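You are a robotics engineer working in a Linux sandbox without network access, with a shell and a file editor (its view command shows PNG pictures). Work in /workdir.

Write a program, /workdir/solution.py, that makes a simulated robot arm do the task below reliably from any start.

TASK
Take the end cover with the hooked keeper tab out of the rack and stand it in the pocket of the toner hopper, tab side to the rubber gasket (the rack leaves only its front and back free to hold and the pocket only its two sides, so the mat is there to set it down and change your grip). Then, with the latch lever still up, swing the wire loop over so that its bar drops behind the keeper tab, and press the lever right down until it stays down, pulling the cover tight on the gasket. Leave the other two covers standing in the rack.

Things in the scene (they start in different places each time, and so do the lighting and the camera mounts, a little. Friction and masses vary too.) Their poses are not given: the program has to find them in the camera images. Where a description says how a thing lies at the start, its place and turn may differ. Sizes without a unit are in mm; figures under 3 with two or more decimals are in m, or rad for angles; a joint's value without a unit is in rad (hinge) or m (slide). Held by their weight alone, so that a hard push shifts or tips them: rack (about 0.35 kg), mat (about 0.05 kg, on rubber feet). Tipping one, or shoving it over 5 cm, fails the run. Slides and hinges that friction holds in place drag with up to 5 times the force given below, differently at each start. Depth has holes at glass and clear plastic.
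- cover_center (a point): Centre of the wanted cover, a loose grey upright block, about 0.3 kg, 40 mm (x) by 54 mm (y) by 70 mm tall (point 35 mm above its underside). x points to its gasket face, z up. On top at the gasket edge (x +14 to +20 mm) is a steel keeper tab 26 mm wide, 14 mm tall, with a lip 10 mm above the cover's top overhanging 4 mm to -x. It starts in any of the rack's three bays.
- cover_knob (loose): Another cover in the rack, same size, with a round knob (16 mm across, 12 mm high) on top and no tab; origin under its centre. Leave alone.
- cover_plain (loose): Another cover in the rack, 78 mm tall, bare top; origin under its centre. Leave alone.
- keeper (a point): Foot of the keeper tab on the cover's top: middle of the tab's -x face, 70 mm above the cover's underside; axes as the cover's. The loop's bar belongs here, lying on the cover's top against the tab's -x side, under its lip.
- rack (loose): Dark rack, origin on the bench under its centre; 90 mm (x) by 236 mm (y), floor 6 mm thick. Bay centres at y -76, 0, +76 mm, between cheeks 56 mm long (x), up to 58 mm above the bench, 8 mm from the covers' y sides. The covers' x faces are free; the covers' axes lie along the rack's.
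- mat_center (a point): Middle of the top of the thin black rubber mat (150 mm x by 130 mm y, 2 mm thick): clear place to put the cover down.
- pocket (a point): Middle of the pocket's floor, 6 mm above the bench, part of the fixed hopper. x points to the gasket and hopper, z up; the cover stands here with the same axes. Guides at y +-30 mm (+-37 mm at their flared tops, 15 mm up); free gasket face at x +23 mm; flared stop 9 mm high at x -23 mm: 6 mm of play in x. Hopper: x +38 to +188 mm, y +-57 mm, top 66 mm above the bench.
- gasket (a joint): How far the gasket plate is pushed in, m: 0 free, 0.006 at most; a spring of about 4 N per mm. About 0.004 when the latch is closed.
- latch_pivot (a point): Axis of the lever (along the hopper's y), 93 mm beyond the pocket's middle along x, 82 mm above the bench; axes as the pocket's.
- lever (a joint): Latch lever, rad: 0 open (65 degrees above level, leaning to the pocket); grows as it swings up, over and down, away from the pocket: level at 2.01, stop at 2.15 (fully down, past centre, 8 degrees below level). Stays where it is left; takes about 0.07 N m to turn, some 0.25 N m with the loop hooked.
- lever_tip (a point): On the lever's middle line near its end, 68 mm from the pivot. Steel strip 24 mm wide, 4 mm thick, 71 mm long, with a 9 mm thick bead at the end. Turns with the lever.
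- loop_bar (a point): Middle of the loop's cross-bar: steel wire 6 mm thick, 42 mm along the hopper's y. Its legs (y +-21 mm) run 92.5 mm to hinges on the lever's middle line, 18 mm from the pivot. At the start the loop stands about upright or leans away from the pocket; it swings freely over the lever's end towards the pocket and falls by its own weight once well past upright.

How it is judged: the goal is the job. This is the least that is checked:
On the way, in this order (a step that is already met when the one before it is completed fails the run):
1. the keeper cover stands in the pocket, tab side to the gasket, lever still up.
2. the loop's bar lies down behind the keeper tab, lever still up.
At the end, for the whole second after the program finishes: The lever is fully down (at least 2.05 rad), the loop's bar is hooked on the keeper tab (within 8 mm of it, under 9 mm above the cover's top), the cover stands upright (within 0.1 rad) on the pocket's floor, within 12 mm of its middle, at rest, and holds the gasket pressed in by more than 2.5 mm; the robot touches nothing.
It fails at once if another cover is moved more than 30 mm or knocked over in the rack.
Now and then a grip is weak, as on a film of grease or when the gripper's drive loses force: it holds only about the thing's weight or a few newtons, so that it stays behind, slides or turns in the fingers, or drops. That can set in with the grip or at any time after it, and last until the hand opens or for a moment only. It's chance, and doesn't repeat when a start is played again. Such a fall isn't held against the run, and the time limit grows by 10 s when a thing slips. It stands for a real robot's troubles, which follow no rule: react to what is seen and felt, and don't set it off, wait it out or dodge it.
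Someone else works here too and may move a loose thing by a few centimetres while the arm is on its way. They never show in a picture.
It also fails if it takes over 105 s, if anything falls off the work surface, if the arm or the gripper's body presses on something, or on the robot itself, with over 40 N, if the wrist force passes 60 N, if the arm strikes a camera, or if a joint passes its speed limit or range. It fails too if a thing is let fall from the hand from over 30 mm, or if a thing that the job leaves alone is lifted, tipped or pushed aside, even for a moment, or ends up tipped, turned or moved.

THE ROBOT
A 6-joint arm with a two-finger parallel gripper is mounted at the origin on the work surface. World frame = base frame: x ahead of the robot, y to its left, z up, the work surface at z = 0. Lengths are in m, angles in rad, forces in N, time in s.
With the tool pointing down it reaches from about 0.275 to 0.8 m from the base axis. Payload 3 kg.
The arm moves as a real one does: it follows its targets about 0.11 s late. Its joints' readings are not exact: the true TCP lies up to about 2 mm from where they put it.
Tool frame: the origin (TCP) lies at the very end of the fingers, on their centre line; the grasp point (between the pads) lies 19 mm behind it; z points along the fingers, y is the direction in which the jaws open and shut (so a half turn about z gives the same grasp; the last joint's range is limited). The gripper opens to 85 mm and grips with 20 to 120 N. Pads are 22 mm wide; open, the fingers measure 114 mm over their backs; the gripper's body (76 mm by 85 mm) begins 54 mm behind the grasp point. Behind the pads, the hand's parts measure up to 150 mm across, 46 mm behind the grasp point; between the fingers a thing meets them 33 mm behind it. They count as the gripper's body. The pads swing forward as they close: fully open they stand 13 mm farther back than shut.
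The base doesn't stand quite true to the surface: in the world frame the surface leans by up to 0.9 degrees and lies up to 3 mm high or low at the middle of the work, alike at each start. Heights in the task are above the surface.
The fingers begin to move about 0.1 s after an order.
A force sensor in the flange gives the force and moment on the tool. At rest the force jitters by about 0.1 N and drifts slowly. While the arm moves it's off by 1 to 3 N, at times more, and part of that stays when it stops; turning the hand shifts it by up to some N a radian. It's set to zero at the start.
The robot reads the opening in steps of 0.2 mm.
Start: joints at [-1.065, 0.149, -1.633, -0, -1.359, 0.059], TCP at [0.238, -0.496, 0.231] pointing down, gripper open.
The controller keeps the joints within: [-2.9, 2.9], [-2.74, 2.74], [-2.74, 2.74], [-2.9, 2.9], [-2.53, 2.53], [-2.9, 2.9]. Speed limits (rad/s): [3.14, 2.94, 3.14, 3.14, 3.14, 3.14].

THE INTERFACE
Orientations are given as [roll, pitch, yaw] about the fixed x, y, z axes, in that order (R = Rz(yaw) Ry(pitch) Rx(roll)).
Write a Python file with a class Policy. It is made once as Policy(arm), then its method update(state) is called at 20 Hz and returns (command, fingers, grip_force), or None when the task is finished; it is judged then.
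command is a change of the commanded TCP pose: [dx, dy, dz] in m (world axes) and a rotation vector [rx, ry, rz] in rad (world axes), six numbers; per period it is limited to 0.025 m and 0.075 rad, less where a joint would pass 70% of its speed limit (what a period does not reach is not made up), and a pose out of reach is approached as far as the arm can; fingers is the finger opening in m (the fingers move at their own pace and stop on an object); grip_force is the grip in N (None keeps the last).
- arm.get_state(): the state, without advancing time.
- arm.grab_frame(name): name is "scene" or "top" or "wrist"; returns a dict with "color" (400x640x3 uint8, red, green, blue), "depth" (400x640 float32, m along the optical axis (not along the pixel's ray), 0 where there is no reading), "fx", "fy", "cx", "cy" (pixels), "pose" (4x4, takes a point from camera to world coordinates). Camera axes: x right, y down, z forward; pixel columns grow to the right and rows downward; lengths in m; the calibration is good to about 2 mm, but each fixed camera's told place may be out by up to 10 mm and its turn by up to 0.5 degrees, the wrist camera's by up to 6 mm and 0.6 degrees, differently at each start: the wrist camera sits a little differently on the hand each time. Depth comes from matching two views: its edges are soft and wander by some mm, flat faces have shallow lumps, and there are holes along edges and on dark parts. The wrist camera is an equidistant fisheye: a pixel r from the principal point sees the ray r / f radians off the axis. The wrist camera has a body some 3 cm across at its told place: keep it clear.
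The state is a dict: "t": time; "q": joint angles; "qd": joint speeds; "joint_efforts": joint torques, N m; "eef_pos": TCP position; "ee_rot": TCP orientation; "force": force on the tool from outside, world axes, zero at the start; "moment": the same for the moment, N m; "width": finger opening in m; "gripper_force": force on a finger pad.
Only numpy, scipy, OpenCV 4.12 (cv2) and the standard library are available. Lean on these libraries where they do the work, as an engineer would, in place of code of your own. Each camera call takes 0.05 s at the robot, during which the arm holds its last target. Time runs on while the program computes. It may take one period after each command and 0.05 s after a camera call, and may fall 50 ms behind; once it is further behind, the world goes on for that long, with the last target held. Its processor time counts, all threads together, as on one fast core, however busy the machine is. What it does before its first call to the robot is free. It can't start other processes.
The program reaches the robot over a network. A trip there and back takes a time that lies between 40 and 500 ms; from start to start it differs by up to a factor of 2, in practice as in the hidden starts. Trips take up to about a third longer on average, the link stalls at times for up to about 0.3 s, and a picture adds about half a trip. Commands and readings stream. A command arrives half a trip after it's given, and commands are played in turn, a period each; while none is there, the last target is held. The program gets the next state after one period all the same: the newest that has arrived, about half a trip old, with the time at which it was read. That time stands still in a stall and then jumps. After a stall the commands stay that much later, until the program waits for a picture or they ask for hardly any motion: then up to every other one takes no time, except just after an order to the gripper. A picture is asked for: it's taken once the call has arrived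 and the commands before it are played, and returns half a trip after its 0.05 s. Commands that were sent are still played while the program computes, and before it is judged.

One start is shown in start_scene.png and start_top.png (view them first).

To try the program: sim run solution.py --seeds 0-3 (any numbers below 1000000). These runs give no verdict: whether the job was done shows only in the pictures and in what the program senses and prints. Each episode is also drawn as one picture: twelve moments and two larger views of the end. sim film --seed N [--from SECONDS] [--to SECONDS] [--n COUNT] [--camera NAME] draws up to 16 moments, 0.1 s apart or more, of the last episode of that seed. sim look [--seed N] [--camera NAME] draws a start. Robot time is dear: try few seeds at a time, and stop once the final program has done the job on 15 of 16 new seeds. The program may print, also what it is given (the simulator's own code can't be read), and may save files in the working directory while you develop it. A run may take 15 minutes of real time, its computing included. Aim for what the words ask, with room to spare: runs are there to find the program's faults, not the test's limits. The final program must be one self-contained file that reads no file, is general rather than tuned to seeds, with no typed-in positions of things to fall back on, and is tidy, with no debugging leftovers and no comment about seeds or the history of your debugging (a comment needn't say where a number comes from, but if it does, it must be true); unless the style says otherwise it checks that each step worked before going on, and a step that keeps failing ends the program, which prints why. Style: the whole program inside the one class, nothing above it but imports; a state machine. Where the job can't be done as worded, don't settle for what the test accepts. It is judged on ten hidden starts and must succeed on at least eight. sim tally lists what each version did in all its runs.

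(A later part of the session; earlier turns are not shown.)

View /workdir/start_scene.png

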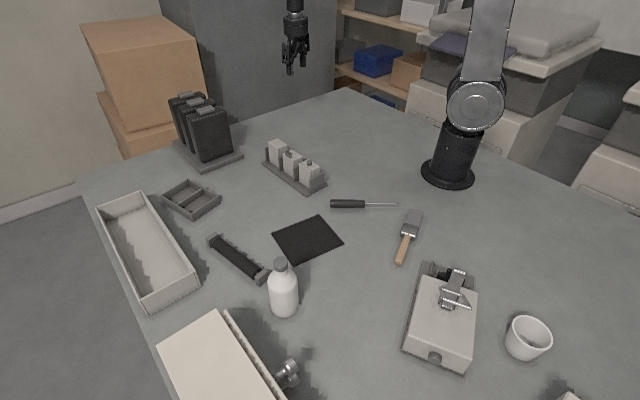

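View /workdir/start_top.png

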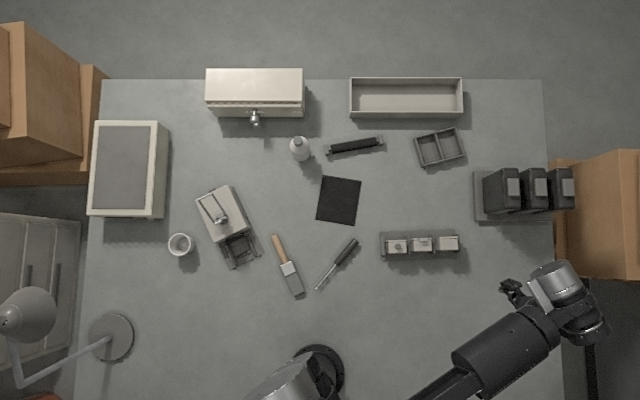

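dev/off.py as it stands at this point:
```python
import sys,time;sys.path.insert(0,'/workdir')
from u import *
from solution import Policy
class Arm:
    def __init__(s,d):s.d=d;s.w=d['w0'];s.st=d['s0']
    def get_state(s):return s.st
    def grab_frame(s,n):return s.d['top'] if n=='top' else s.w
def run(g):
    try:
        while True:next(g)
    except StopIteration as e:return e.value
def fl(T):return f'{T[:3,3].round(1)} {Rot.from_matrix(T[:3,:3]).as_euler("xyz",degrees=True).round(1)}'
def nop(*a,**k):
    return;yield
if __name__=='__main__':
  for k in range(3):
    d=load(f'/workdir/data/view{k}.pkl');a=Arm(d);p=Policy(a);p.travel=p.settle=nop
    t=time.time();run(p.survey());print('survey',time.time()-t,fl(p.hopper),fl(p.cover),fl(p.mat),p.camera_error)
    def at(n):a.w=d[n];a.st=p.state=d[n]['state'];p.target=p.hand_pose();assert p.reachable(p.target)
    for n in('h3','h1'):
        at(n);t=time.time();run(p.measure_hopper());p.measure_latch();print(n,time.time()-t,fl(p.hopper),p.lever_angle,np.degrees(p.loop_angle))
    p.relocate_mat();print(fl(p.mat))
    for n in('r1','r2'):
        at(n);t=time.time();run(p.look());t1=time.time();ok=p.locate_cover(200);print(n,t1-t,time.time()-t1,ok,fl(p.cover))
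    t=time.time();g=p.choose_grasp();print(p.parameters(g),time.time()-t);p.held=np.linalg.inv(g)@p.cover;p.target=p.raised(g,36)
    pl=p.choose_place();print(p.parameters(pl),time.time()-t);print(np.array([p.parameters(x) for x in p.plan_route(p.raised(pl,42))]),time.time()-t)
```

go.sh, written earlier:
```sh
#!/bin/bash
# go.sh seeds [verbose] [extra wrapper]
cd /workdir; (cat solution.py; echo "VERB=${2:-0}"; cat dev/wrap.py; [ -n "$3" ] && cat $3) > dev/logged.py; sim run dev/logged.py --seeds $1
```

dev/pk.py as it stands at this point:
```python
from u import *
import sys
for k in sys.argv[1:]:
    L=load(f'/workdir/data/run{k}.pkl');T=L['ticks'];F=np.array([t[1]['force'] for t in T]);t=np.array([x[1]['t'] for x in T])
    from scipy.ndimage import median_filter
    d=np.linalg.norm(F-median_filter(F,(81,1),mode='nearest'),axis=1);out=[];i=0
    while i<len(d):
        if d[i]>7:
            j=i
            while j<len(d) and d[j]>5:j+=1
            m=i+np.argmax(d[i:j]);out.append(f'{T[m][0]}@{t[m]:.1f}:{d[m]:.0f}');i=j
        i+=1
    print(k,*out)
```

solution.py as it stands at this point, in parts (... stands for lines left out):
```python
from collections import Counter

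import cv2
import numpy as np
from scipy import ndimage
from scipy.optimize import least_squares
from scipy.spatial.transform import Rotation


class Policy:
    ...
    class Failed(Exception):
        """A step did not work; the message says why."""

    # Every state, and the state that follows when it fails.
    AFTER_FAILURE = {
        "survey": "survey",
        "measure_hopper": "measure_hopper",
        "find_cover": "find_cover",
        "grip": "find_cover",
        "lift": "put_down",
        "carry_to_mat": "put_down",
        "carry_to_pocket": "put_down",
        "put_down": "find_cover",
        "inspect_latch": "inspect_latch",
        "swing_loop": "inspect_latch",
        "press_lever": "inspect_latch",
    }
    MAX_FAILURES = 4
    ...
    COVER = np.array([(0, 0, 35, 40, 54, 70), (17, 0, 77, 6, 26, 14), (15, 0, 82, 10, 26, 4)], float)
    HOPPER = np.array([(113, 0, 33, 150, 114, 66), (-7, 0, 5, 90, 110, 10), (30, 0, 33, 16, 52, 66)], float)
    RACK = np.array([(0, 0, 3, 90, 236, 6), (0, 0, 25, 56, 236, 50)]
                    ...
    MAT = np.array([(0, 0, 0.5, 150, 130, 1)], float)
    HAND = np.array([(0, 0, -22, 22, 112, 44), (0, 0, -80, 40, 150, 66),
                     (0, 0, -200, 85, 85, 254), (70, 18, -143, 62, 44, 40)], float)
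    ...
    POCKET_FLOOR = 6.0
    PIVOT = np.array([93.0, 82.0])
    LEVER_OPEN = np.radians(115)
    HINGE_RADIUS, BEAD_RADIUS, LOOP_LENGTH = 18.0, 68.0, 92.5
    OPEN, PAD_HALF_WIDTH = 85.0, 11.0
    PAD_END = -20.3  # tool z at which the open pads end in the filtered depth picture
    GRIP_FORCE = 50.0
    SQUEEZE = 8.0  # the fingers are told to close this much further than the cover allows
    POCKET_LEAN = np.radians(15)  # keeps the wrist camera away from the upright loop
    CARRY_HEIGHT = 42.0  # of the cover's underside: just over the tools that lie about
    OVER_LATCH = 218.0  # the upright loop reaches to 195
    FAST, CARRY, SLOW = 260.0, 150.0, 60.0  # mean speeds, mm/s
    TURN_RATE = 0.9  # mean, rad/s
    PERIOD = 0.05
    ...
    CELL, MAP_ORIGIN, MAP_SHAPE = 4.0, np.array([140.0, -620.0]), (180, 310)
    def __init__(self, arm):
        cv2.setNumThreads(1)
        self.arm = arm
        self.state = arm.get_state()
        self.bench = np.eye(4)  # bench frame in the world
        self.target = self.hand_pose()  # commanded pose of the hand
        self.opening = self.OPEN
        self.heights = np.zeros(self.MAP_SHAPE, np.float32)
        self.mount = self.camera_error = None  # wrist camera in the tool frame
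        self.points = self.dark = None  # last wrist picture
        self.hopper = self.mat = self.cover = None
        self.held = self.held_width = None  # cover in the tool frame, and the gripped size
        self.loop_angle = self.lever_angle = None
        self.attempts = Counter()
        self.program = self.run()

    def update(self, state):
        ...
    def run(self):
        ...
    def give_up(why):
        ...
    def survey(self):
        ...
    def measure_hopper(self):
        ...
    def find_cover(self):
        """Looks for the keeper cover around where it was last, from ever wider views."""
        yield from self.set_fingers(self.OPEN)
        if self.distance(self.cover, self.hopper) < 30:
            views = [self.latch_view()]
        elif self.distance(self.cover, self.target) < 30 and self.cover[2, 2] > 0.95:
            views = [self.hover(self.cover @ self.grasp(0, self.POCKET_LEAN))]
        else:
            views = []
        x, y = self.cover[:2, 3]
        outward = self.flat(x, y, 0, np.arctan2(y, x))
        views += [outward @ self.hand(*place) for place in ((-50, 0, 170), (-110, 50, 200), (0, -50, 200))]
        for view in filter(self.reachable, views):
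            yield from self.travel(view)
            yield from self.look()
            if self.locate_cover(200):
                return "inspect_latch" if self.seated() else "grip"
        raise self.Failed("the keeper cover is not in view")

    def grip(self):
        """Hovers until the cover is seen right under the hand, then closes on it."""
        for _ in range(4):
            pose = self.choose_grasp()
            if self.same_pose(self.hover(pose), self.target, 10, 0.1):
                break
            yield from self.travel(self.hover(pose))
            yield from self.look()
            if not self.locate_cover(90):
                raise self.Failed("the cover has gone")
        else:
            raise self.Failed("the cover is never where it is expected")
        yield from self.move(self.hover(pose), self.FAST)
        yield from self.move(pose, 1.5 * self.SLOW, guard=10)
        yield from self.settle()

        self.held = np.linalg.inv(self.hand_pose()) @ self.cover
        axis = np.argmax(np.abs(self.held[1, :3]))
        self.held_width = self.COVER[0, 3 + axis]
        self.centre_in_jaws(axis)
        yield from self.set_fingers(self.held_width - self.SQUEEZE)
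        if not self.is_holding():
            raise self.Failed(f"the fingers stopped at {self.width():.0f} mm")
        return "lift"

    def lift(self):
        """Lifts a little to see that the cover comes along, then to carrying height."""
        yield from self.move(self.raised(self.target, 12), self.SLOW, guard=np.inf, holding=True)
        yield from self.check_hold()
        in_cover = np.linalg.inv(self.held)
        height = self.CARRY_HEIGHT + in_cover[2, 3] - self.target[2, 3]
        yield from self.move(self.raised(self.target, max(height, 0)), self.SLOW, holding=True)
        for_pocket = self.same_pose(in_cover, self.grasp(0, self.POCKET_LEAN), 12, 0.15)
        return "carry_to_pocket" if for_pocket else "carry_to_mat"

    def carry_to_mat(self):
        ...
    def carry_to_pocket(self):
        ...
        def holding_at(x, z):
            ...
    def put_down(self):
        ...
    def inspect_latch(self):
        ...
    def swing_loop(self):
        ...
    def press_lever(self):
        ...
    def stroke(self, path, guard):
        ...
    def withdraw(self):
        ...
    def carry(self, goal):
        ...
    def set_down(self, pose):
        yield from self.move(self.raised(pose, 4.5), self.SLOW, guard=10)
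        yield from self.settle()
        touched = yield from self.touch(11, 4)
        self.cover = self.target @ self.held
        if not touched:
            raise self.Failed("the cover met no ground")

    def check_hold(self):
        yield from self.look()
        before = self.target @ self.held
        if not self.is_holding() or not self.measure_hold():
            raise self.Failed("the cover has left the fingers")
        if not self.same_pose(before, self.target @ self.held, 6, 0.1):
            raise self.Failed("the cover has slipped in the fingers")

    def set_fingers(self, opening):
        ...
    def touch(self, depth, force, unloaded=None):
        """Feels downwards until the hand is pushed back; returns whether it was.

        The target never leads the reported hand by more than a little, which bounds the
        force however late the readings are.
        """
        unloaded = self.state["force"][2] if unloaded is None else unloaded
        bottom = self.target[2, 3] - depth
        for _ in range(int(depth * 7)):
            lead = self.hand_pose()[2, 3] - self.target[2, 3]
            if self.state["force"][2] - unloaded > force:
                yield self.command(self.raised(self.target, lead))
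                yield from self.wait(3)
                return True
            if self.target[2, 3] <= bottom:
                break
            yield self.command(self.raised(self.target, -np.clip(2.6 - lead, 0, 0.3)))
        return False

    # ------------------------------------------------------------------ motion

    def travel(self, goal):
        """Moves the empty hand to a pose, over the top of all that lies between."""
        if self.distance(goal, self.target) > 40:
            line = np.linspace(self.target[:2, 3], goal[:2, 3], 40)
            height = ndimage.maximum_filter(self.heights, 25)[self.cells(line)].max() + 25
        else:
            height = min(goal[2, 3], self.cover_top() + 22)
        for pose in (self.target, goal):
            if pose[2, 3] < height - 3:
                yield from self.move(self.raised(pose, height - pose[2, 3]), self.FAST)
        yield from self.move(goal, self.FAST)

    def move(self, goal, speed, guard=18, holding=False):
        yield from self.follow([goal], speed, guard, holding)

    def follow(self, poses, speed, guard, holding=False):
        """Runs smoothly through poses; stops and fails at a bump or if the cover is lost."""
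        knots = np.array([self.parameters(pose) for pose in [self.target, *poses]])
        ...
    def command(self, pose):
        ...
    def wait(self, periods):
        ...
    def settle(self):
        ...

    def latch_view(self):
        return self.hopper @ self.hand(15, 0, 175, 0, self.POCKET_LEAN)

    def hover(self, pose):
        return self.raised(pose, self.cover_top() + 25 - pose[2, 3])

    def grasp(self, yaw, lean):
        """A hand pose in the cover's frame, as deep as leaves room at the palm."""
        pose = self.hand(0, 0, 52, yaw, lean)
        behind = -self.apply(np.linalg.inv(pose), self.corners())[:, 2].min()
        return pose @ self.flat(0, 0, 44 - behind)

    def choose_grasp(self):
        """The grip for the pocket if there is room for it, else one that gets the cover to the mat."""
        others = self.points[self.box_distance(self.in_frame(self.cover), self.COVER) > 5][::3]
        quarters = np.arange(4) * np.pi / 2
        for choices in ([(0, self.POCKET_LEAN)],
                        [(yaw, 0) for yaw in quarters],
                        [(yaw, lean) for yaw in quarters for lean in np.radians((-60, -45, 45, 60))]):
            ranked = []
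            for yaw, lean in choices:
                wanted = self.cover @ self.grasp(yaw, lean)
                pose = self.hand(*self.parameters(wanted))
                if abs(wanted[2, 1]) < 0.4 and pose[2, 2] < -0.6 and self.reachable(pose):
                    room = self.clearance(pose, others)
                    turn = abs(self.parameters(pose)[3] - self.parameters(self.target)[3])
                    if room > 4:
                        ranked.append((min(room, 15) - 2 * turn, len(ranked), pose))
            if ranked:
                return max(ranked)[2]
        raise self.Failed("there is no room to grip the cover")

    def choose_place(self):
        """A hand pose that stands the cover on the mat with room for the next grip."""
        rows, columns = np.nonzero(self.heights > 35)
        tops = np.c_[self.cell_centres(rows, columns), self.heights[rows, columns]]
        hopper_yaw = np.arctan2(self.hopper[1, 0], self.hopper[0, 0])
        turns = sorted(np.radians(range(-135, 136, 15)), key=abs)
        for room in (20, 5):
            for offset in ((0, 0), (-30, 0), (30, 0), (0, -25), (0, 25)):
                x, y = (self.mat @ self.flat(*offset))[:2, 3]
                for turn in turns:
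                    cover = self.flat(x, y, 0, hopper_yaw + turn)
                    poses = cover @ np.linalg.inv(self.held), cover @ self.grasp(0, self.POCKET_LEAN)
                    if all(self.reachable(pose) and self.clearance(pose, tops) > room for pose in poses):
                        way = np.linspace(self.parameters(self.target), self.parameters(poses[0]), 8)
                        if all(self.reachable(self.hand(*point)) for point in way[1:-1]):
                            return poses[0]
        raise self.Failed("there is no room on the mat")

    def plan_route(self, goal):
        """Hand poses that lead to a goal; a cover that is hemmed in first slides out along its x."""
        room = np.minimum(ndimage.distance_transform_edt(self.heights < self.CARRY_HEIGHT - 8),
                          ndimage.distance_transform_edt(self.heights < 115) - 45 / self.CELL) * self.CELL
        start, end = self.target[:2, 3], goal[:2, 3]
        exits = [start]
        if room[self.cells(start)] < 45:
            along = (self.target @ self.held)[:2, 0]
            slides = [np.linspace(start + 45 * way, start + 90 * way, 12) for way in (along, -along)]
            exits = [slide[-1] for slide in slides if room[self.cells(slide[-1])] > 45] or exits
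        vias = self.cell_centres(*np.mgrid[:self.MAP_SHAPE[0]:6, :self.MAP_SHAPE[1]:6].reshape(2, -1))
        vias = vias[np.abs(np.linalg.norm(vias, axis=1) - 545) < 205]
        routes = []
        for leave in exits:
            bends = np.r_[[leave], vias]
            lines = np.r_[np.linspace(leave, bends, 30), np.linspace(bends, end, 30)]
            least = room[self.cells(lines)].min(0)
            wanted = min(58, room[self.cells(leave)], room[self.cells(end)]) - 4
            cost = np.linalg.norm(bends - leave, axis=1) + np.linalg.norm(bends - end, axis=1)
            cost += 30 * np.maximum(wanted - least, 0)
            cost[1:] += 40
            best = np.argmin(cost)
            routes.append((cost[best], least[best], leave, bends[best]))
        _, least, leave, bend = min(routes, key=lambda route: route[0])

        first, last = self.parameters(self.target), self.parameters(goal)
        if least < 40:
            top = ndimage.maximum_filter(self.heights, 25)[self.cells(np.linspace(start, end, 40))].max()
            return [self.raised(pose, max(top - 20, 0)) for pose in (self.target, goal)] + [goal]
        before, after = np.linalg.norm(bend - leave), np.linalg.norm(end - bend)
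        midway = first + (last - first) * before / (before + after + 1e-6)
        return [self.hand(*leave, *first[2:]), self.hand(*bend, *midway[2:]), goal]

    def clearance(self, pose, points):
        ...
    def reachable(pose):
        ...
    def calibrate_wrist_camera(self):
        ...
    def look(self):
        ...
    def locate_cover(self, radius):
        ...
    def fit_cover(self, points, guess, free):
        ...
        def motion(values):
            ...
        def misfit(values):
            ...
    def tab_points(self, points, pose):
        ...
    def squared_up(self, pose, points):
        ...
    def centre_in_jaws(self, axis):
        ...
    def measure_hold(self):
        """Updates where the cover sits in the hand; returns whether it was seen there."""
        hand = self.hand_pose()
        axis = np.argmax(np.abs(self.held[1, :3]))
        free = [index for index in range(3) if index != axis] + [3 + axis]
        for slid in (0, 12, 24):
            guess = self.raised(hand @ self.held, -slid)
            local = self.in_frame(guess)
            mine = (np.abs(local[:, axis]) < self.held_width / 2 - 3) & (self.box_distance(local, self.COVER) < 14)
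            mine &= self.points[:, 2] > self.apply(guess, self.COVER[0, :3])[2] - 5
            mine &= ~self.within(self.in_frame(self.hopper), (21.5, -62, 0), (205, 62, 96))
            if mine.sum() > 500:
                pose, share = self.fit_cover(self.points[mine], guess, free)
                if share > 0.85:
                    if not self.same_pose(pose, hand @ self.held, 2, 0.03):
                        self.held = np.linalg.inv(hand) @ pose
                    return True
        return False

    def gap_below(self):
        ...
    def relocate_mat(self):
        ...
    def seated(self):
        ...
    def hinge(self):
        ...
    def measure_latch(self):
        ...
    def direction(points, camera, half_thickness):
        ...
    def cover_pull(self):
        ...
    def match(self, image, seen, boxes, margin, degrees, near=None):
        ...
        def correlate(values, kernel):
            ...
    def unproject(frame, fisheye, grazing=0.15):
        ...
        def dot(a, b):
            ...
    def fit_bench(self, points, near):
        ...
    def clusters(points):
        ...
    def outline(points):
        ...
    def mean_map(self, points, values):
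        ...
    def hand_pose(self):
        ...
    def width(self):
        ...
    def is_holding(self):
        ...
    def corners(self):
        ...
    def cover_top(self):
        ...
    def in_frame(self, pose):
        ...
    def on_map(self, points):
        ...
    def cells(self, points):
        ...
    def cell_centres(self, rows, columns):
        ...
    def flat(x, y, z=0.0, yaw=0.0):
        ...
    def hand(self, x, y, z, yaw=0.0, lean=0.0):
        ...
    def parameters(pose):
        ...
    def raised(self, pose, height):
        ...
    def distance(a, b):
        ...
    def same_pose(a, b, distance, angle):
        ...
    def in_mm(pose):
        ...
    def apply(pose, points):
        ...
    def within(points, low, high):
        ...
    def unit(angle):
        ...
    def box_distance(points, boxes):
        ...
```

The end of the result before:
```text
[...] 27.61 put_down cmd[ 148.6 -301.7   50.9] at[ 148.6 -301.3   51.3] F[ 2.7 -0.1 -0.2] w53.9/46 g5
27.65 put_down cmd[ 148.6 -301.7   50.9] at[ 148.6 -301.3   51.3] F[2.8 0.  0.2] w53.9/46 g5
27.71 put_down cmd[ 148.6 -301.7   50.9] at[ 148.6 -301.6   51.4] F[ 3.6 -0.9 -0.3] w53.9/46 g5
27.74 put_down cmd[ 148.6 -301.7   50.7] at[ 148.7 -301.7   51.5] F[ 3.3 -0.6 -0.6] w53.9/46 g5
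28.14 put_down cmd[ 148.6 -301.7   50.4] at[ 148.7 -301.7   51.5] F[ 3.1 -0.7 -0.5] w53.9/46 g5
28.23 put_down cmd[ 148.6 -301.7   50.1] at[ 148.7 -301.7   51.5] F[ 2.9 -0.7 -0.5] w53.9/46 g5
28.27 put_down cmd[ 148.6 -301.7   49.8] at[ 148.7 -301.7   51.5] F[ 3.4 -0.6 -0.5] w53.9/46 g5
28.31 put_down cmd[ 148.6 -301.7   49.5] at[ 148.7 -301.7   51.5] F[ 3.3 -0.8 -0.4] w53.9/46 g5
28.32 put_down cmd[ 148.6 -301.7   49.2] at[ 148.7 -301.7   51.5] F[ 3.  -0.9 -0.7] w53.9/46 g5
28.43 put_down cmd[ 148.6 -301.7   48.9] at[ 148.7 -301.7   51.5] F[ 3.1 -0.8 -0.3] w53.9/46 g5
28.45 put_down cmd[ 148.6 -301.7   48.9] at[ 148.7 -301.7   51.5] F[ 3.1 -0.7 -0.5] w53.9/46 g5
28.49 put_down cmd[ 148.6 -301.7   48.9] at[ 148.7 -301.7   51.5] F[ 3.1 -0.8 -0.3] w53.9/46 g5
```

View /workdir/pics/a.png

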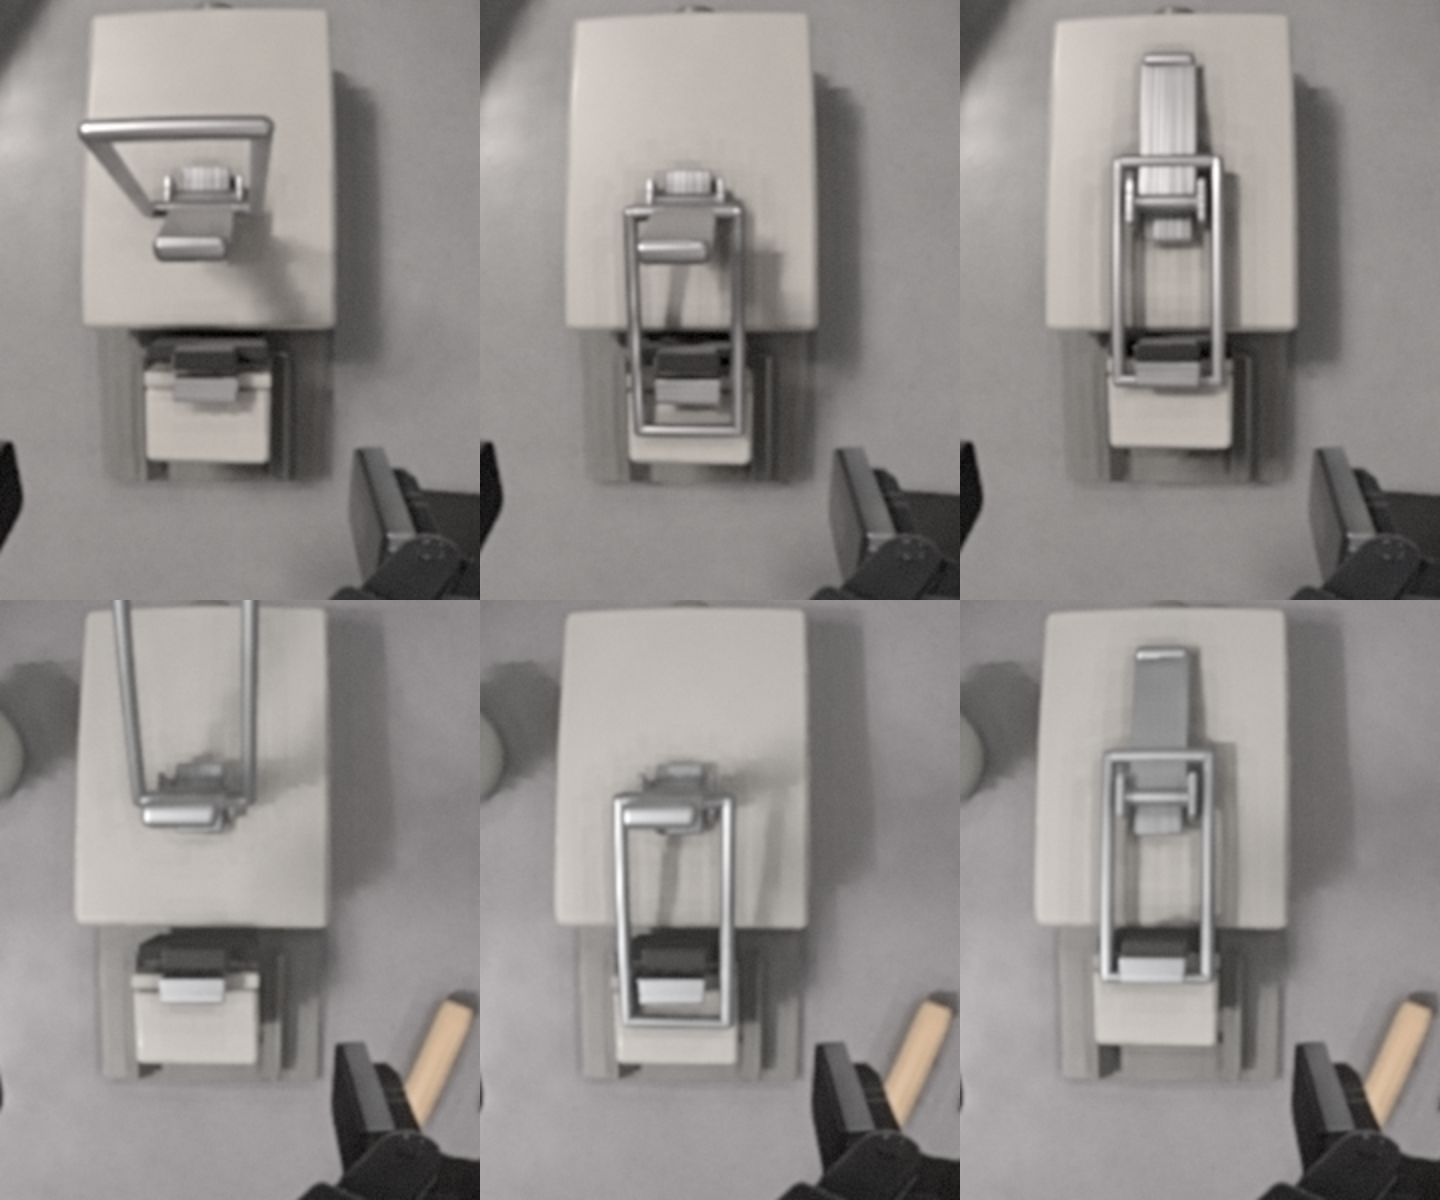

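```bash
cd /workdir; python3 - <<'E'
s=open('solution.py').read()
def rep(a,b):
    global s
    assert s.count(a)==1,(s.count(a),a)
    s=s.replace(a,b)
def between(a,b,new):
    global s
    i=s.index(a);j=s.index(b,i);s=s[:i]+new+s[j:]
between("    def travel(self","    def move(self",'''    def travel(self, goal):
        """Moves the empty hand to a pose, over the top of all that lies between."""
        fingers = max(self.highest(self.target, goal, 48), self.cover_top()) + 25
        height = max(fingers, self.highest(self.target, goal, 92) - 25)  # the hand is wider above them
        for pose in (self.target, goal):
            if pose[2, 3] < height - 5:
                yield from self.move(self.raised(pose, height - pose[2, 3]), self.FAST)
        yield from self.move(goal, self.FAST)

''')
rep('''        return self.raised(pose, self.cover_top() + 25 - pose[2, 3])
''','''        return self.raised(pose, max(self.cover_top(), self.highest(pose, pose, 48)) + 25 - pose[2, 3])

    def highest(self, start, end, reach):
        """Top of the tallest thing within reach of the line between two poses."""
        line = np.linspace(start[:2, 3], end[:2, 3], 40)
        return ndimage.maximum_filter(self.heights, int(2 * reach / self.CELL) + 1)[self.cells(line)].max()
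''')
rep("self.same_pose(self.hover(pose), self.target, 10, 0.1):","self.same_pose(self.hover(pose), self.target, 6, 0.1):")
rep('''            top = ndimage.maximum_filter(self.heights, 25)[self.cells(np.linspace(start, end, 40))].max()
''','''            top = self.highest(self.target, goal, 60)
''')
rep('''            slides = [np.linspace(start + 45 * way, start + 90 * way, 12) for way in (along, -along)]
            exits = [slide[-1] for slide in slides if room[self.cells(slide[-1])] > 45] or exits
''','''            slides = {way: room[self.cells(np.linspace(start, start + way * along, 12))] for way in (-90, 90)}
            exits = [start + way * along for way, free in slides.items()
                     if free[-1] > 45 and free.min() > free[0] - 9] or exits
''')
rep('''        start, end = self.target[:2, 3], goal[:2, 3]
''','''        littered = ndimage.maximum_filter(ndimage.median_filter(self.heights, 3), 15) > 12
        start, end = self.target[:2, 3], goal[:2, 3]
''')
rep('''            cost += 30 * np.maximum(wanted - least, 0)
''','''            cost *= 1 + littered[self.cells(lines)].mean(0)
            cost += 30 * np.maximum(wanted - least, 0)
''')
rep("hand @ self.held, 2, 0.03)","hand @ self.held, 3.5, 0.04)")
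rep("self.target @ self.held, 6, 0.1)","self.target @ self.held, 7, 0.1)")
rep("self.raised(self.target, lead))","self.raised(self.target, lead + 1))")
rep("np.clip(2.6 - lead, 0, 0.3)","np.clip(2.5 - lead, 0, 0.25)")
rep("int(depth * 7)","int(depth * 8)")
rep("self.touch(11, 4)","self.touch(11, 3.5)")
open('solution.py','w').write(s)
E
cat > dev/inj.py <<'E'
Logged=Policy
class Policy(Logged):
    """dev only: knocks the cover over on the mat / drops it during a carry"""
    done=False;n=0
    def update(s,st):
        r=Logged.update(s,st)
        if r is not None and MODE.startswith('drop') and s.name=='carry_to_'+MODE[4:]:
            s.n+=1
            if WHEN<=s.n<WHEN+3:r=(r[0],(s.held_width+10)/1000,r[2])
        return r
    def grip(s):
        if MODE.startswith('push') and not s.done and s.distance(s.cover,s.mat)<40:
            s.done=True;a={'a':0,'b':np.pi,'c':np.pi/2,'d':-np.pi/2}[MODE[4]];C=s.cover;s.opening=0
            P=lambda d,z:C@s.flat(d*np.cos(a),d*np.sin(a),z)@s.hand(0,0,0)
            yield from s.move(P(-50,115),200);yield from s.move(P(-50,60),100);yield from s.move(P(25,58),80,guard=40);yield from s.move(P(15,130),150,guard=99)
            return 'find_cover'
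        return (yield from Logged.grip(s))
E
for m in "pusha 5" "pushc 6"; do set -- $m; (echo "MODE='$1';WHEN=0"; cat dev/inj.py) > dev/i.py; dev/go.sh $2 1 dev/i.py; done
```

```text
seed 5: ran (34.63 s, 2.62 s of it while the program computed)
  peaks (forces smoothed over 0.04 s; joint_speed as a share of its limit): {'wrist_N': 17.15, 'joint_speed': 0.44}
  printed:
    [0.0] survey
    [0.0] measure_hopper
    [5.4] find_cover
      cover True [ 542.6 -171.7    6.3] [  0.    0.  -11.1] in hopper [ -93.8 -389.6    6.3] [  0.    0.  -29.5]
    [8.3] grip
      cover True [ 541.5 -171.8    6.4] [  0.    0.  -10.9] in hopper [ -94.9 -389.3    6.4] [  0.    0.  -29.2]
    [13.4] lift
      hold True [-0.  0.  0.] [0. 0. 0.] 39.4 52
    [15.3] carry_to_mat
      hold True [-0.  0.  0.] [0. 0. 0.] 39.2 51
      touch True after 3.8 z 43.6
    [20.7] find_cover
      cover True [503.5  34.    2.6] [ 0.   0.  18.2] in hopper [ -66.1 -182.1    2.6] [ 0.   0.  -0.2]
    [24.5] grip
    [26.9] find_cover
      cover True [535.7  36.5  23.5] [ 96.8  87.8 116.2] in hopper [ -34.8 -189.7   23.5] [96.8 87.8 97.8]
    [29.3] grip
    29.3 s, grip: there is no room to grip the cover
    [29.3] find_cover
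      cover True [535.3  34.2  23.2] [ 76.   87.8 103. ] in hopper [ -35.9 -191.9   23.2] [76.  87.8 84.6]
    [31.0] grip
    31.0 s, grip: there is no room to grip the cover
    [31.0] find_cover
      cover True [532.5  37.1  23.3] [ 79.8  88.5 101.1] in hopper [ -37.6 -188.2   23.3] [79.8 88.5 82.7]
    [32.0] grip
    32.0 s, grip: there is no room to grip the cover
    [32.0] find_cover
      cover True [535.3  34.6  23.3] [ 85.5  88.6 109.6] in hopper [ -35.7 -191.5   23.3] [85.5 88.6 91.3]
    [33.0] grip
    33.0 s, grip: there is no room to grip the cover
    Stopping: grip keeps failing.
    log 5
seed 5 drawn, picture: /workdir/pics/film_17_5.png
1 run
seed 6: ran (60.7 s, 2.96 s of it while the program computed)
  peaks (forces smoothed over 0.04 s; joint_speed as a share of its limit): {'wrist_N': 18.4, 'joint_speed': 0.5}
  printed:
    [0.0] survey
    [0.0] measure_hopper
    [4.7] find_cover
      cover True [ 528.3 -335.4    5.7] [ 0.   0.  -3.7] in hopper [ -73.2 -515.7    5.7] [  0.    0.  -24.8]
    [7.3] grip
      cover True [ 527.7 -336.8    5.7] [ 0.   0.  -3.3] in hopper [ -74.2 -516.7    5.7] [  0.    0.  -24.4]
    [11.9] lift
      hold True [0. 0. 0.] [-0.  0. -0.] 39.4 51
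    [13.6] carry_to_mat
      hold True [0. 0. 0.] [-0.  0. -0.] 39.1 59
      touch True after 2.7 z 44.5
    [19.8] find_cover
      cover True [503.  -32.8   1.9] [ 0.   0.  21.9] in hopper [  12.2 -224.3    1.9] [0.  0.  0.8]
    [23.4] grip
    [25.9] find_cover
      cover True [483.4  23.5   2. ] [ 0.   0.  22.2] in hopper [  14.2 -164.7    2. ] [0.  0.  1.1]
    [28.1] grip
      cover True [482.5  25.3   1.9] [ 0.   0.  21.2] in hopper [  14.1 -162.7    1.9] [0.  0.  0.1]
    [31.5] lift
      hold True [ 0.  0. -0.] [ 0.  0. -0.] 53.4 53
    [33.3] carry_to_pocket
      hold True [ 0.  0. -0.] [ 0.  0. -0.] 53.4 53
      touch True after 4.4 z 42.9
    [38.8] find_cover
      cover True [410.6 171.4   5.6] [ 0.   0.  20.6] in hopper [-0.4 -0.4  5.6] [ 0.   0.  -0.6]
    [40.7] inspect_latch
      lever 0.12 loop 45 side room 999
    [40.7] swing_loop
    [47.0] inspect_latch
      lever 0.12 loop 193 side room 999
    [48.5] press_lever
      touch True after 6.5 z 75.2
    [57.3] inspect_latch
      lever 2.15 loop 180 side room 999
    Latched: lever at 2.15 rad, cover pulled in by 8.8 mm.
    log 6
seed 6 drawn, picture: /workdir/pics/film_18_6.png
1 run
```

```bash
cd /workdir/dev; cat > rp.py <<'E'
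from off import *
def replay(k,i):
    L=load(f'/workdir/data/run{k}.pkl');F=L['frames']
    a=Arm({'w0':F[0][1],'top':F[1][1],'s0':L['ticks'][0][1]});p=Policy(a);p.settle=p.travel=nop;run(p.survey())
    def at(i):a.w=F[i][1];a.st=p.state=F[i][2];p.target=p.hand_pose()
    at(2);run(p.measure_hopper());at(i);run(p.look());return p,L
if __name__=='__main__':
    p,L=replay(5,-4);p.cover=p.mat;print(p.locate_cover(200),fl(p.cover))
    others = p.points[p.box_distance(p.in_frame(p.cover), p.COVER) > 5][::3]
    for yaw in (0,np.pi):
        for lean in np.radians((-60,-45,45,60)):
            w=p.cover@p.grasp(yaw,lean);pose=p.hand(*p.parameters(w));print(yaw,lean,p.parameters(w),w[2,1:3],p.reachable(pose),p.clearance(pose,others))
E
python3 rp.py
```

```text
True [535.7  36.5  23.5] [ 96.8  87.8 116.2]
0 -1.0471975511965976 [579.8455  51.6498  32.5492   0.3372  -2.6226] [-0.0384  0.8677] False -8.31834111036818
0 -0.7853981633974483 [579.9891  51.8687  28.4152   0.3372  -2.3608] [-0.0384  0.7098] False -7.621462602202541
0 0.7853981633974483 [573.0897  50.1503  11.235    0.3372  -0.79  ] [-0.0384 -0.7033] True -11.506840353684566
0 1.0471975511965976 [576.1236  51.3447   8.0241   0.3372  -0.5282] [-0.0384 -0.8631] True -1.9763229166732117
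3.141592653589793 -1.0471975511965976 [576.1236  51.3447   8.0241  -2.8044   0.5282] [ 0.0384 -0.8631] False -1.9763229166732117
3.141592653589793 -0.7853981633974483 [573.0897  50.1503  11.235   -2.8044   0.79  ] [ 0.0384 -0.7033] False -11.506840353684595
3.141592653589793 0.7853981633974483 [579.9891  51.8687  28.4152  -2.8044   2.3608] [0.0384 0.7098] False -7.621462602202598
3.141592653589793 1.0471975511965976 [579.8455  51.6498  32.5492  -2.8044   2.6226] [0.0384 0.8677] False -8.31834111036818
```

```bash
cd /workdir; sed -i 's/return pose @ self.flat(0, 0, 44 - behind)/return pose @ self.flat(0, 0, min(44 - behind, 13))/' solution.py; cd dev; cat >> rp.py <<'E'
            if p.reachable(pose):
                Q=p.apply(np.linalg.inv(pose),others);d=p.box_distance(Q,p.HAND);i=np.argsort(d)[:6];print(np.c_[Q[i],others[i],d[i]].round(0))
    print(p.grasp(0,p.POCKET_LEAN),p.grasp(0,0))
E
python3 rp.py
```

View /workdir/pics/film_17_5.png

```text
True [535.7  36.5  23.5] [ 96.8  87.8 116.2]
0 -1.0471975511965976 [579.8455  51.6498  32.5492   0.3372  -2.6226] [-0.0384  0.8677] False -8.31834111036818
0 -0.7853981633974483 [579.9891  51.8687  28.4152   0.3372  -2.3608] [-0.0384  0.7098] False -7.621462602202541
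0 0.7853981633974483 [575.8953  51.0154  14.1396   0.3372  -0.79  ] [-0.0384 -0.7033] True -11.540477676830449
[[  29.   29. -110.  679.   56.   71.  -13.]
 [  30.   29. -111.  680.   56.   71.  -13.]
 [  29.   31. -110.  679.   54.   71.  -12.]
 [  29.   31. -109.  678.   54.   70.  -12.]
 [  31.   30. -108.  679.   55.   68.  -12.]
 [  25.   31. -112.  678.   54.   75.  -11.]]
0 1.0471975511965976 [578.4006  51.9783  12.0628   0.3372  -0.5282] [-0.0384 -0.8631] True -2.131668221369125
[[  40.   39. -104.  673.   43.   82.   -3.]
 [  39.   40. -106.  674.   43.   85.   -3.]
 [  36.   40. -109.  673.   43.   88.   -2.]
 [  40.   40. -105.  674.   43.   83.   -2.]
 [  38.   40. -108.  674.   43.   86.   -2.]
 [  40.   40. -101.  672.   42.   79.   -2.]]
3.141592653589793 -1.0471975511965976 [578.4006  51.9783  12.0628  -2.8044   0.5282] [ 0.0384 -0.8631] False -2.131668221369125
3.141592653589793 -0.7853981633974483 [575.8953  51.0154  14.1396  -2.8044   0.79  ] [ 0.0384 -0.7033] False -11.540477676830506
3.141592653589793 0.7853981633974483 [579.9891  51.8687  28.4152  -2.8044   2.3608] [0.0384 0.7098] False -7.621462602202598
3.141592653589793 1.0471975511965976 [579.8455  51.6498  32.5492  -2.8044   2.6226] [0.0384 0.8677] False -8.31834111036818
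[[ 0.9659  0.      0.2588  3.3646]
 [ 0.     -1.      0.      0.    ]
 [ 0.2588  0.     -0.9659 39.443 ]
 [ 0.      0.      0.      1.    ]] [[ 1.  0.  0.  0.]
 [ 0. -1.  0.  0.]
 [ 0.  0. -1. 40.]
 [ 0.  0.  0.  1.]]
```

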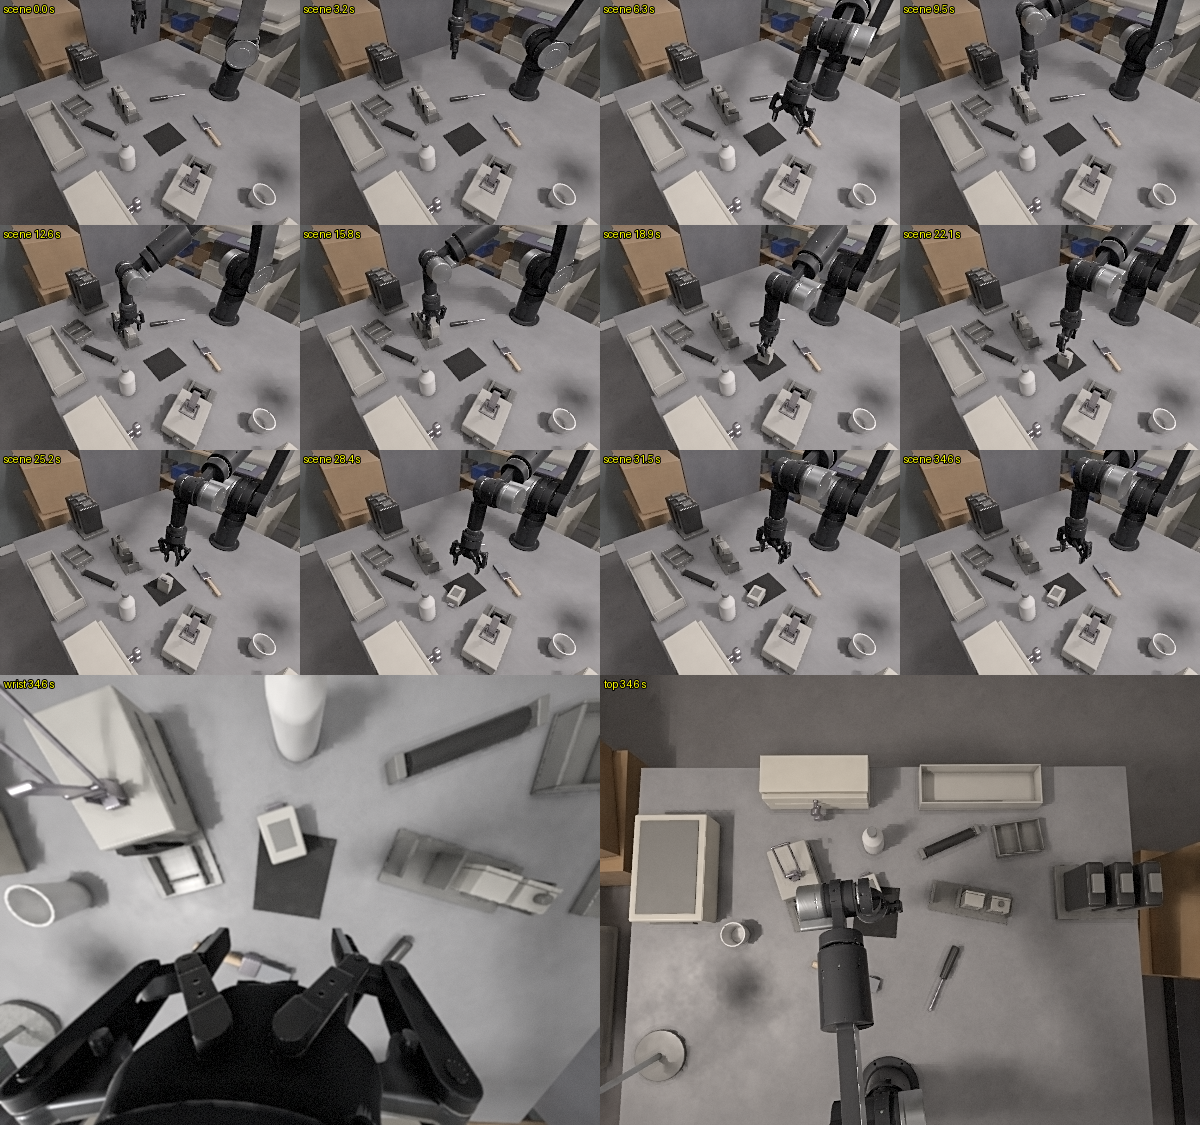

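```bash
cd /workdir; python3 - <<'E'
s=open('solution.py').read()
def rep(a,b):
    global s
    assert s.count(a)==1,(s.count(a),a)
    s=s.replace(a,b)
def between(a,b,new):
    global s
    i=s.index(a);j=s.index(b,i);s=s[:i]+new+s[j:]
between("    def grasp(self","    def plan_route",'''    def grasp(self, yaw, lean):
        """A hand pose in the cover's frame, as deep as leaves room at the palm and the bench."""
        pose = self.hand(0, 0, 52, yaw, lean)
        behind = -self.apply(np.linalg.inv(pose), self.corners())[:, 2].min()
        return pose @ self.flat(0, 0, min(44 - behind, 13 - 4 * np.sin(lean)**2))

    def grasps(self, *degrees):
        return [self.grasp(quarter * np.pi / 2, lean) for quarter in range(4) for lean in np.radians(degrees)]

    def usable(self, pose):
        """Whether the jaws are about level and the hand comes from above, within the arm's reach."""
        return abs(pose[2, 1]) < 0.4 and pose[2, 2] < -0.45 and self.reachable(pose)

    def choose_grasp(self):
        """The best grip there is room for.

        In order: the one for the pocket; one to move the standing cover to the mat; one to
        stand a fallen cover up; one to lay a fallen cover where it can be stood up.
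        """
        others = self.points[self.box_distance(self.in_frame(self.cover), self.COVER) > 5][::3]
        for grasps in ([self.pocket_grasp], self.grasps(0), self.grasps(-60, -45, 45, 60), self.grasps(-90, 90)):
            ranked = []
            for wanted in filter(self.usable, self.cover @ grasps):
                pose = self.hand(*self.parameters(wanted))
                room = self.clearance(pose, others)
                if room > 4 and pose[2, 2] < -0.6:
                    turn = abs(self.parameters(pose)[3] - self.parameters(self.target)[3])
                    ranked.append((min(room, 15) - 2 * turn, len(ranked), pose))
            if ranked:
                return max(ranked)[2]
        raise self.Failed("there is no room to grip the cover")

    def choose_place(self):
        """A hand pose that sets the cover on the mat, upright if it can, with room for the next grip."""
        resting, next_grasps = np.eye(4), [self.pocket_grasp]
        if self.held[2, 2] > -0.35:
            resting[:3, :3] = np.round((self.hand(0, 0, 0) @ self.held)[:3, :3])
            resting[:3, 3] = (0, 0, np.abs(resting[2, :3]) @ self.COVER[0, 3:] / 2) - 35 * resting[:3, 2]
            next_grasps = self.grasps(-45, 45)
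        rows, columns = np.nonzero(self.heights > 35)
        tops = np.c_[self.cell_centres(rows, columns), self.heights[rows, columns]]
        hopper_yaw = np.arctan2(self.hopper[1, 0], self.hopper[0, 0])
        turns = sorted(np.radians(range(-135, 136, 15)), key=abs)
        for room, offset, turn in product((20, 5), ((0, 0), (-30, 0), (30, 0), (0, -25), (0, 25)), turns):
            cover = self.flat(*(self.mat @ self.flat(*offset))[:2, 3], 0, hopper_yaw + turn) @ resting
            place = cover @ np.linalg.inv(self.held)
            if not self.usable(place) or self.clearance(place, tops) < room:
                continue
            way = np.linspace(self.parameters(self.target), self.parameters(place), 8)[1:-1]
            if (all(self.reachable(self.hand(*point)) for point in way)
                    and any(self.usable(pose) and self.clearance(pose, tops) > room for pose in cover @ next_grasps)):
                return place
        raise self.Failed("there is no room on the mat")

''')
rep("from collections import Counter\n","from collections import Counter\nfrom itertools import product\n")
rep("self.cover @ self.grasp(0, self.POCKET_LEAN)","self.cover @ self.pocket_grasp")
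rep("in_cover, self.grasp(0, self.POCKET_LEAN)","in_cover, self.pocket_grasp")
rep("        self.attempts = Counter()\n","        self.pocket_grasp = self.grasp(0, self.POCKET_LEAN)\n        self.attempts = Counter()\n")
open('solution.py','w').write(s)
E
sed -i 's/P(-50,60),100);yield from s.move(P(25,58),80,guard=40)/P(-50,66),100);yield from s.move(P(-25,66),80,guard=40);yield from s.move(P(25,70),250,guard=40)/' dev/inj.py
for m in "pusha 5" "pushb 7" "pushc 6"; do set -- $m; (echo "MODE='$1';WHEN=0"; cat dev/inj.py) > dev/i.py; dev/go.sh $2 1 dev/i.py | sed -n '1,2p;15,$p'; done
```

```text
seed 5: ran (90.6 s, 4.41 s of it while the program computed)
  peaks (forces smoothed over 0.04 s; joint_speed as a share of its limit): {'wrist_N': 25.2, 'joint_speed': 0.69}
    [20.7] find_cover
      cover True [503.3  33.7   2.5] [ 0.   0.  18.3] in hopper [ -66.8 -182.2    2.5] [ 0.   0.  -0.1]
    [24.5] grip
    [26.6] find_cover
      cover True [534.1  37.9  23.3] [ 87.7  88.2 108.5] in hopper [ -36.3 -187.8   23.3] [87.7 88.2 90.1]
    [29.1] grip
      cover True [532.4  38.2  23.6] [100.2  88.4 120.6] in hopper [ -37.8 -187.1   23.6] [100.2  88.4 102.3]
    [33.1] lift
      hold True [ 0. -0.  0.] [0. 0. 0.] 53.2 53
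    [35.4] carry_to_mat
      hold True [ 0. -0.  0.] [0. 0. 0.] 53.2 53
      touch True after 3.4 z 14.8
    [39.7] find_cover
      cover True [473.7  12.5  22.8] [-164.2   89.8 -130. ] in hopper [-101.6 -192.9   22.8] [-164.2   89.8 -148.4]
    [42.1] grip
      cover True [471.7  12.1  22.6] [-104.2   89.9  -70.1] in hopper [-103.6 -192.7   22.6] [-104.2   89.9  -88.5]
    [46.4] lift
      hold True [ 0. -0.  0.] [ 0.  0. -0.] 53.2 53
    [48.8] carry_to_mat
      hold True [ 0. -0.  0.] [ 0.  0. -0.] 53.2 53
      touch True after 2.6 z 49.9
    [55.2] find_cover
      cover True [502.6  32.2   2.5] [ 0.   0.  63.3] in hopper [ -68.  -183.3    2.5] [ 0.   0.  44.9]
    [58.1] grip
    [60.3] lift
      hold True [0. 0. 0.] [-0.  0. -0.] 53.2 53
    [62.3] carry_to_pocket
      hold True [0. 0. 0.] [-0.  0. -0.] 53.2 53
      touch True after 3.5 z 46.0
    [67.8] find_cover
      cover True [509.5 228.1   6.3] [ 0.   0.  18.8] in hopper [0.4 0.4 6.3] [0.  0.  0.4]
    [70.1] inspect_latch
      lever 0.22 loop 38 side room 999
    [70.1] swing_loop
    [76.8] inspect_latch
      lever 0.23 loop 193 side room 999
    [78.2] press_lever
      touch True after 4.6 z 76.8
    [86.9] inspect_latch
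      lever 2.14 loop 180 side room 999
    Latched: lever at 2.14 rad, cover pulled in by 8.7 mm.
    log 7
seed 5 drawn, picture: /workdir/pics/film_19_5.png
1 run
seed 7: ran (92.14 s, 5.22 s of it while the program computed)
  peaks (forces smoothed over 0.04 s; joint_speed as a share of its limit): {'wrist_N': 21.87, 'joint_speed': 0.69}
    [20.9] find_cover
      cover True [555.2  62.1   2.3] [ 0.   0.  17.8] in hopper [ -36.3 -288.4    2.3] [0. 0. 0.]
    [24.6] grip
    [26.7] find_cover
      cover False [555.2  62.1   2.3] [ 0.   0.  17.8] in hopper [ -36.3 -288.4    2.3] [0. 0. 0.]
      cover True [529.3  56.2  22.5] [-179.7  -89.7 -160.2] in hopper [ -62.8 -286.1   22.5] [-179.7  -89.7 -178. ]
    [30.4] grip
      cover True [528.7  55.6  22. ] [-10.3 -89.9  29.6] in hopper [ -63.5 -286.4   22. ] [-10.3 -89.9  11.8]
    [34.3] lift
      hold True [ 0. -0.  0.] [0. 0. 0.] 53.2 53
    [36.6] carry_to_mat
      hold True [ 0. -0.  0.] [0. 0. 0.] 53.2 53
      touch True after 4.4 z 13.6
    [40.9] find_cover
      cover True [572.4  87.8  22.2] [-63.1 -89.6 112.9] in hopper [ -12.  -269.2   22.2] [-63.1 -89.6  95.1]
    [43.6] grip
      cover True [575.3  83.2  22.3] [-134.4  -90.   178.8] in hopper [ -10.6 -274.5   22.3] [-134.4  -90.   161. ]
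      cover True [572.4  87.1  22.2] [-156.1  -89.9 -154.4] in hopper [ -12.2 -269.9   22.2] [-156.1  -89.9 -172.2]
    [49.9] lift
      hold True [-4.2  0.  -1.2] [ 0.   2.8 -0. ] 53.0 61
    [52.2] carry_to_mat
      hold True [0. 0. 0.] [ 0.  0. -0.] 53.0 61
      touch True after 4.9 z 50.1
    [57.9] find_cover
      cover True [551.5  62.3   2.3] [ 0.   0.  48.4] in hopper [ -39.7 -287.1    2.3] [ 0.   0.  30.6]
    [60.8] grip
    [62.9] lift
      hold True [0. 0. 0.] [0. 0. 0.] 53.2 53
    [64.6] carry_to_pocket
      hold True [0. 0. 0.] [0. 0. 0.] 53.2 53
      touch True after 3.8 z 45.8
    [70.3] find_cover
      cover True [503.  347.7   6. ] [ 0.   0.  17.3] in hopper [ 1.4 -0.5  6. ] [ 0.   0.  -0.5]
    [72.3] inspect_latch
      lever 0.11 loop 46 side room 104
    [72.3] swing_loop
    [78.4] inspect_latch
      lever 0.11 loop 193 side room 104
    [79.8] press_lever
      touch True after 5.9 z 75.3
    [88.5] inspect_latch
      lever 2.14 loop 180 side room 104
    Latched: lever at 2.14 rad, cover pulled in by 9.9 mm.
    log 8
seed 7 drawn, picture: /workdir/pics/film_20_7.png
1 run
seed 6: ran (60.96 s, 3.01 s of it while the program computed)
  peaks (forces smoothed over 0.04 s; joint_speed as a share of its limit): {'wrist_N': 20.11, 'joint_speed': 0.5}
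    [20.3] find_cover
      cover True [502.8 -28.8   1.8] [ 0.   0.  20.5] in hopper [  13.2 -220.4    1.8] [ 0.   0.  -0.7]
    [24.0] grip
    [26.2] find_cover
      cover True [491.3  11.1   1.9] [ 0.   0.  19.2] in hopper [  16.9 -179.1    1.9] [ 0.   0.  -1.9]
    [28.3] grip
      cover True [490.7  12.1   1.9] [ 0.   0.  20.2] in hopper [  16.7 -177.9    1.9] [ 0.  0. -1.]
    [31.7] lift
      hold True [ 0.  0. -0.] [ 0.  0. -0.] 53.2 53
    [33.5] carry_to_pocket
      hold True [ 0.  0. -0.] [ 0.  0. -0.] 53.2 53
      touch True after 4.8 z 45.7
    [38.9] find_cover
      cover True [410.8 171.3   5.5] [ 0.   0.  21.9] in hopper [-0.4 -0.6  5.5] [0.  0.  0.7]
    [40.9] inspect_latch
      lever 0.12 loop 45 side room 999
    [40.9] swing_loop
    [47.3] inspect_latch
      lever 0.12 loop 193 side room 999
    [48.6] press_lever
      touch True after 6.5 z 75.2
    [57.5] inspect_latch
      lever 2.15 loop 180 side room 999
    Latched: lever at 2.15 rad, cover pulled in by 9.0 mm.
    log 9
seed 6 drawn, picture: /workdir/pics/film_21_6.png
1 run
```

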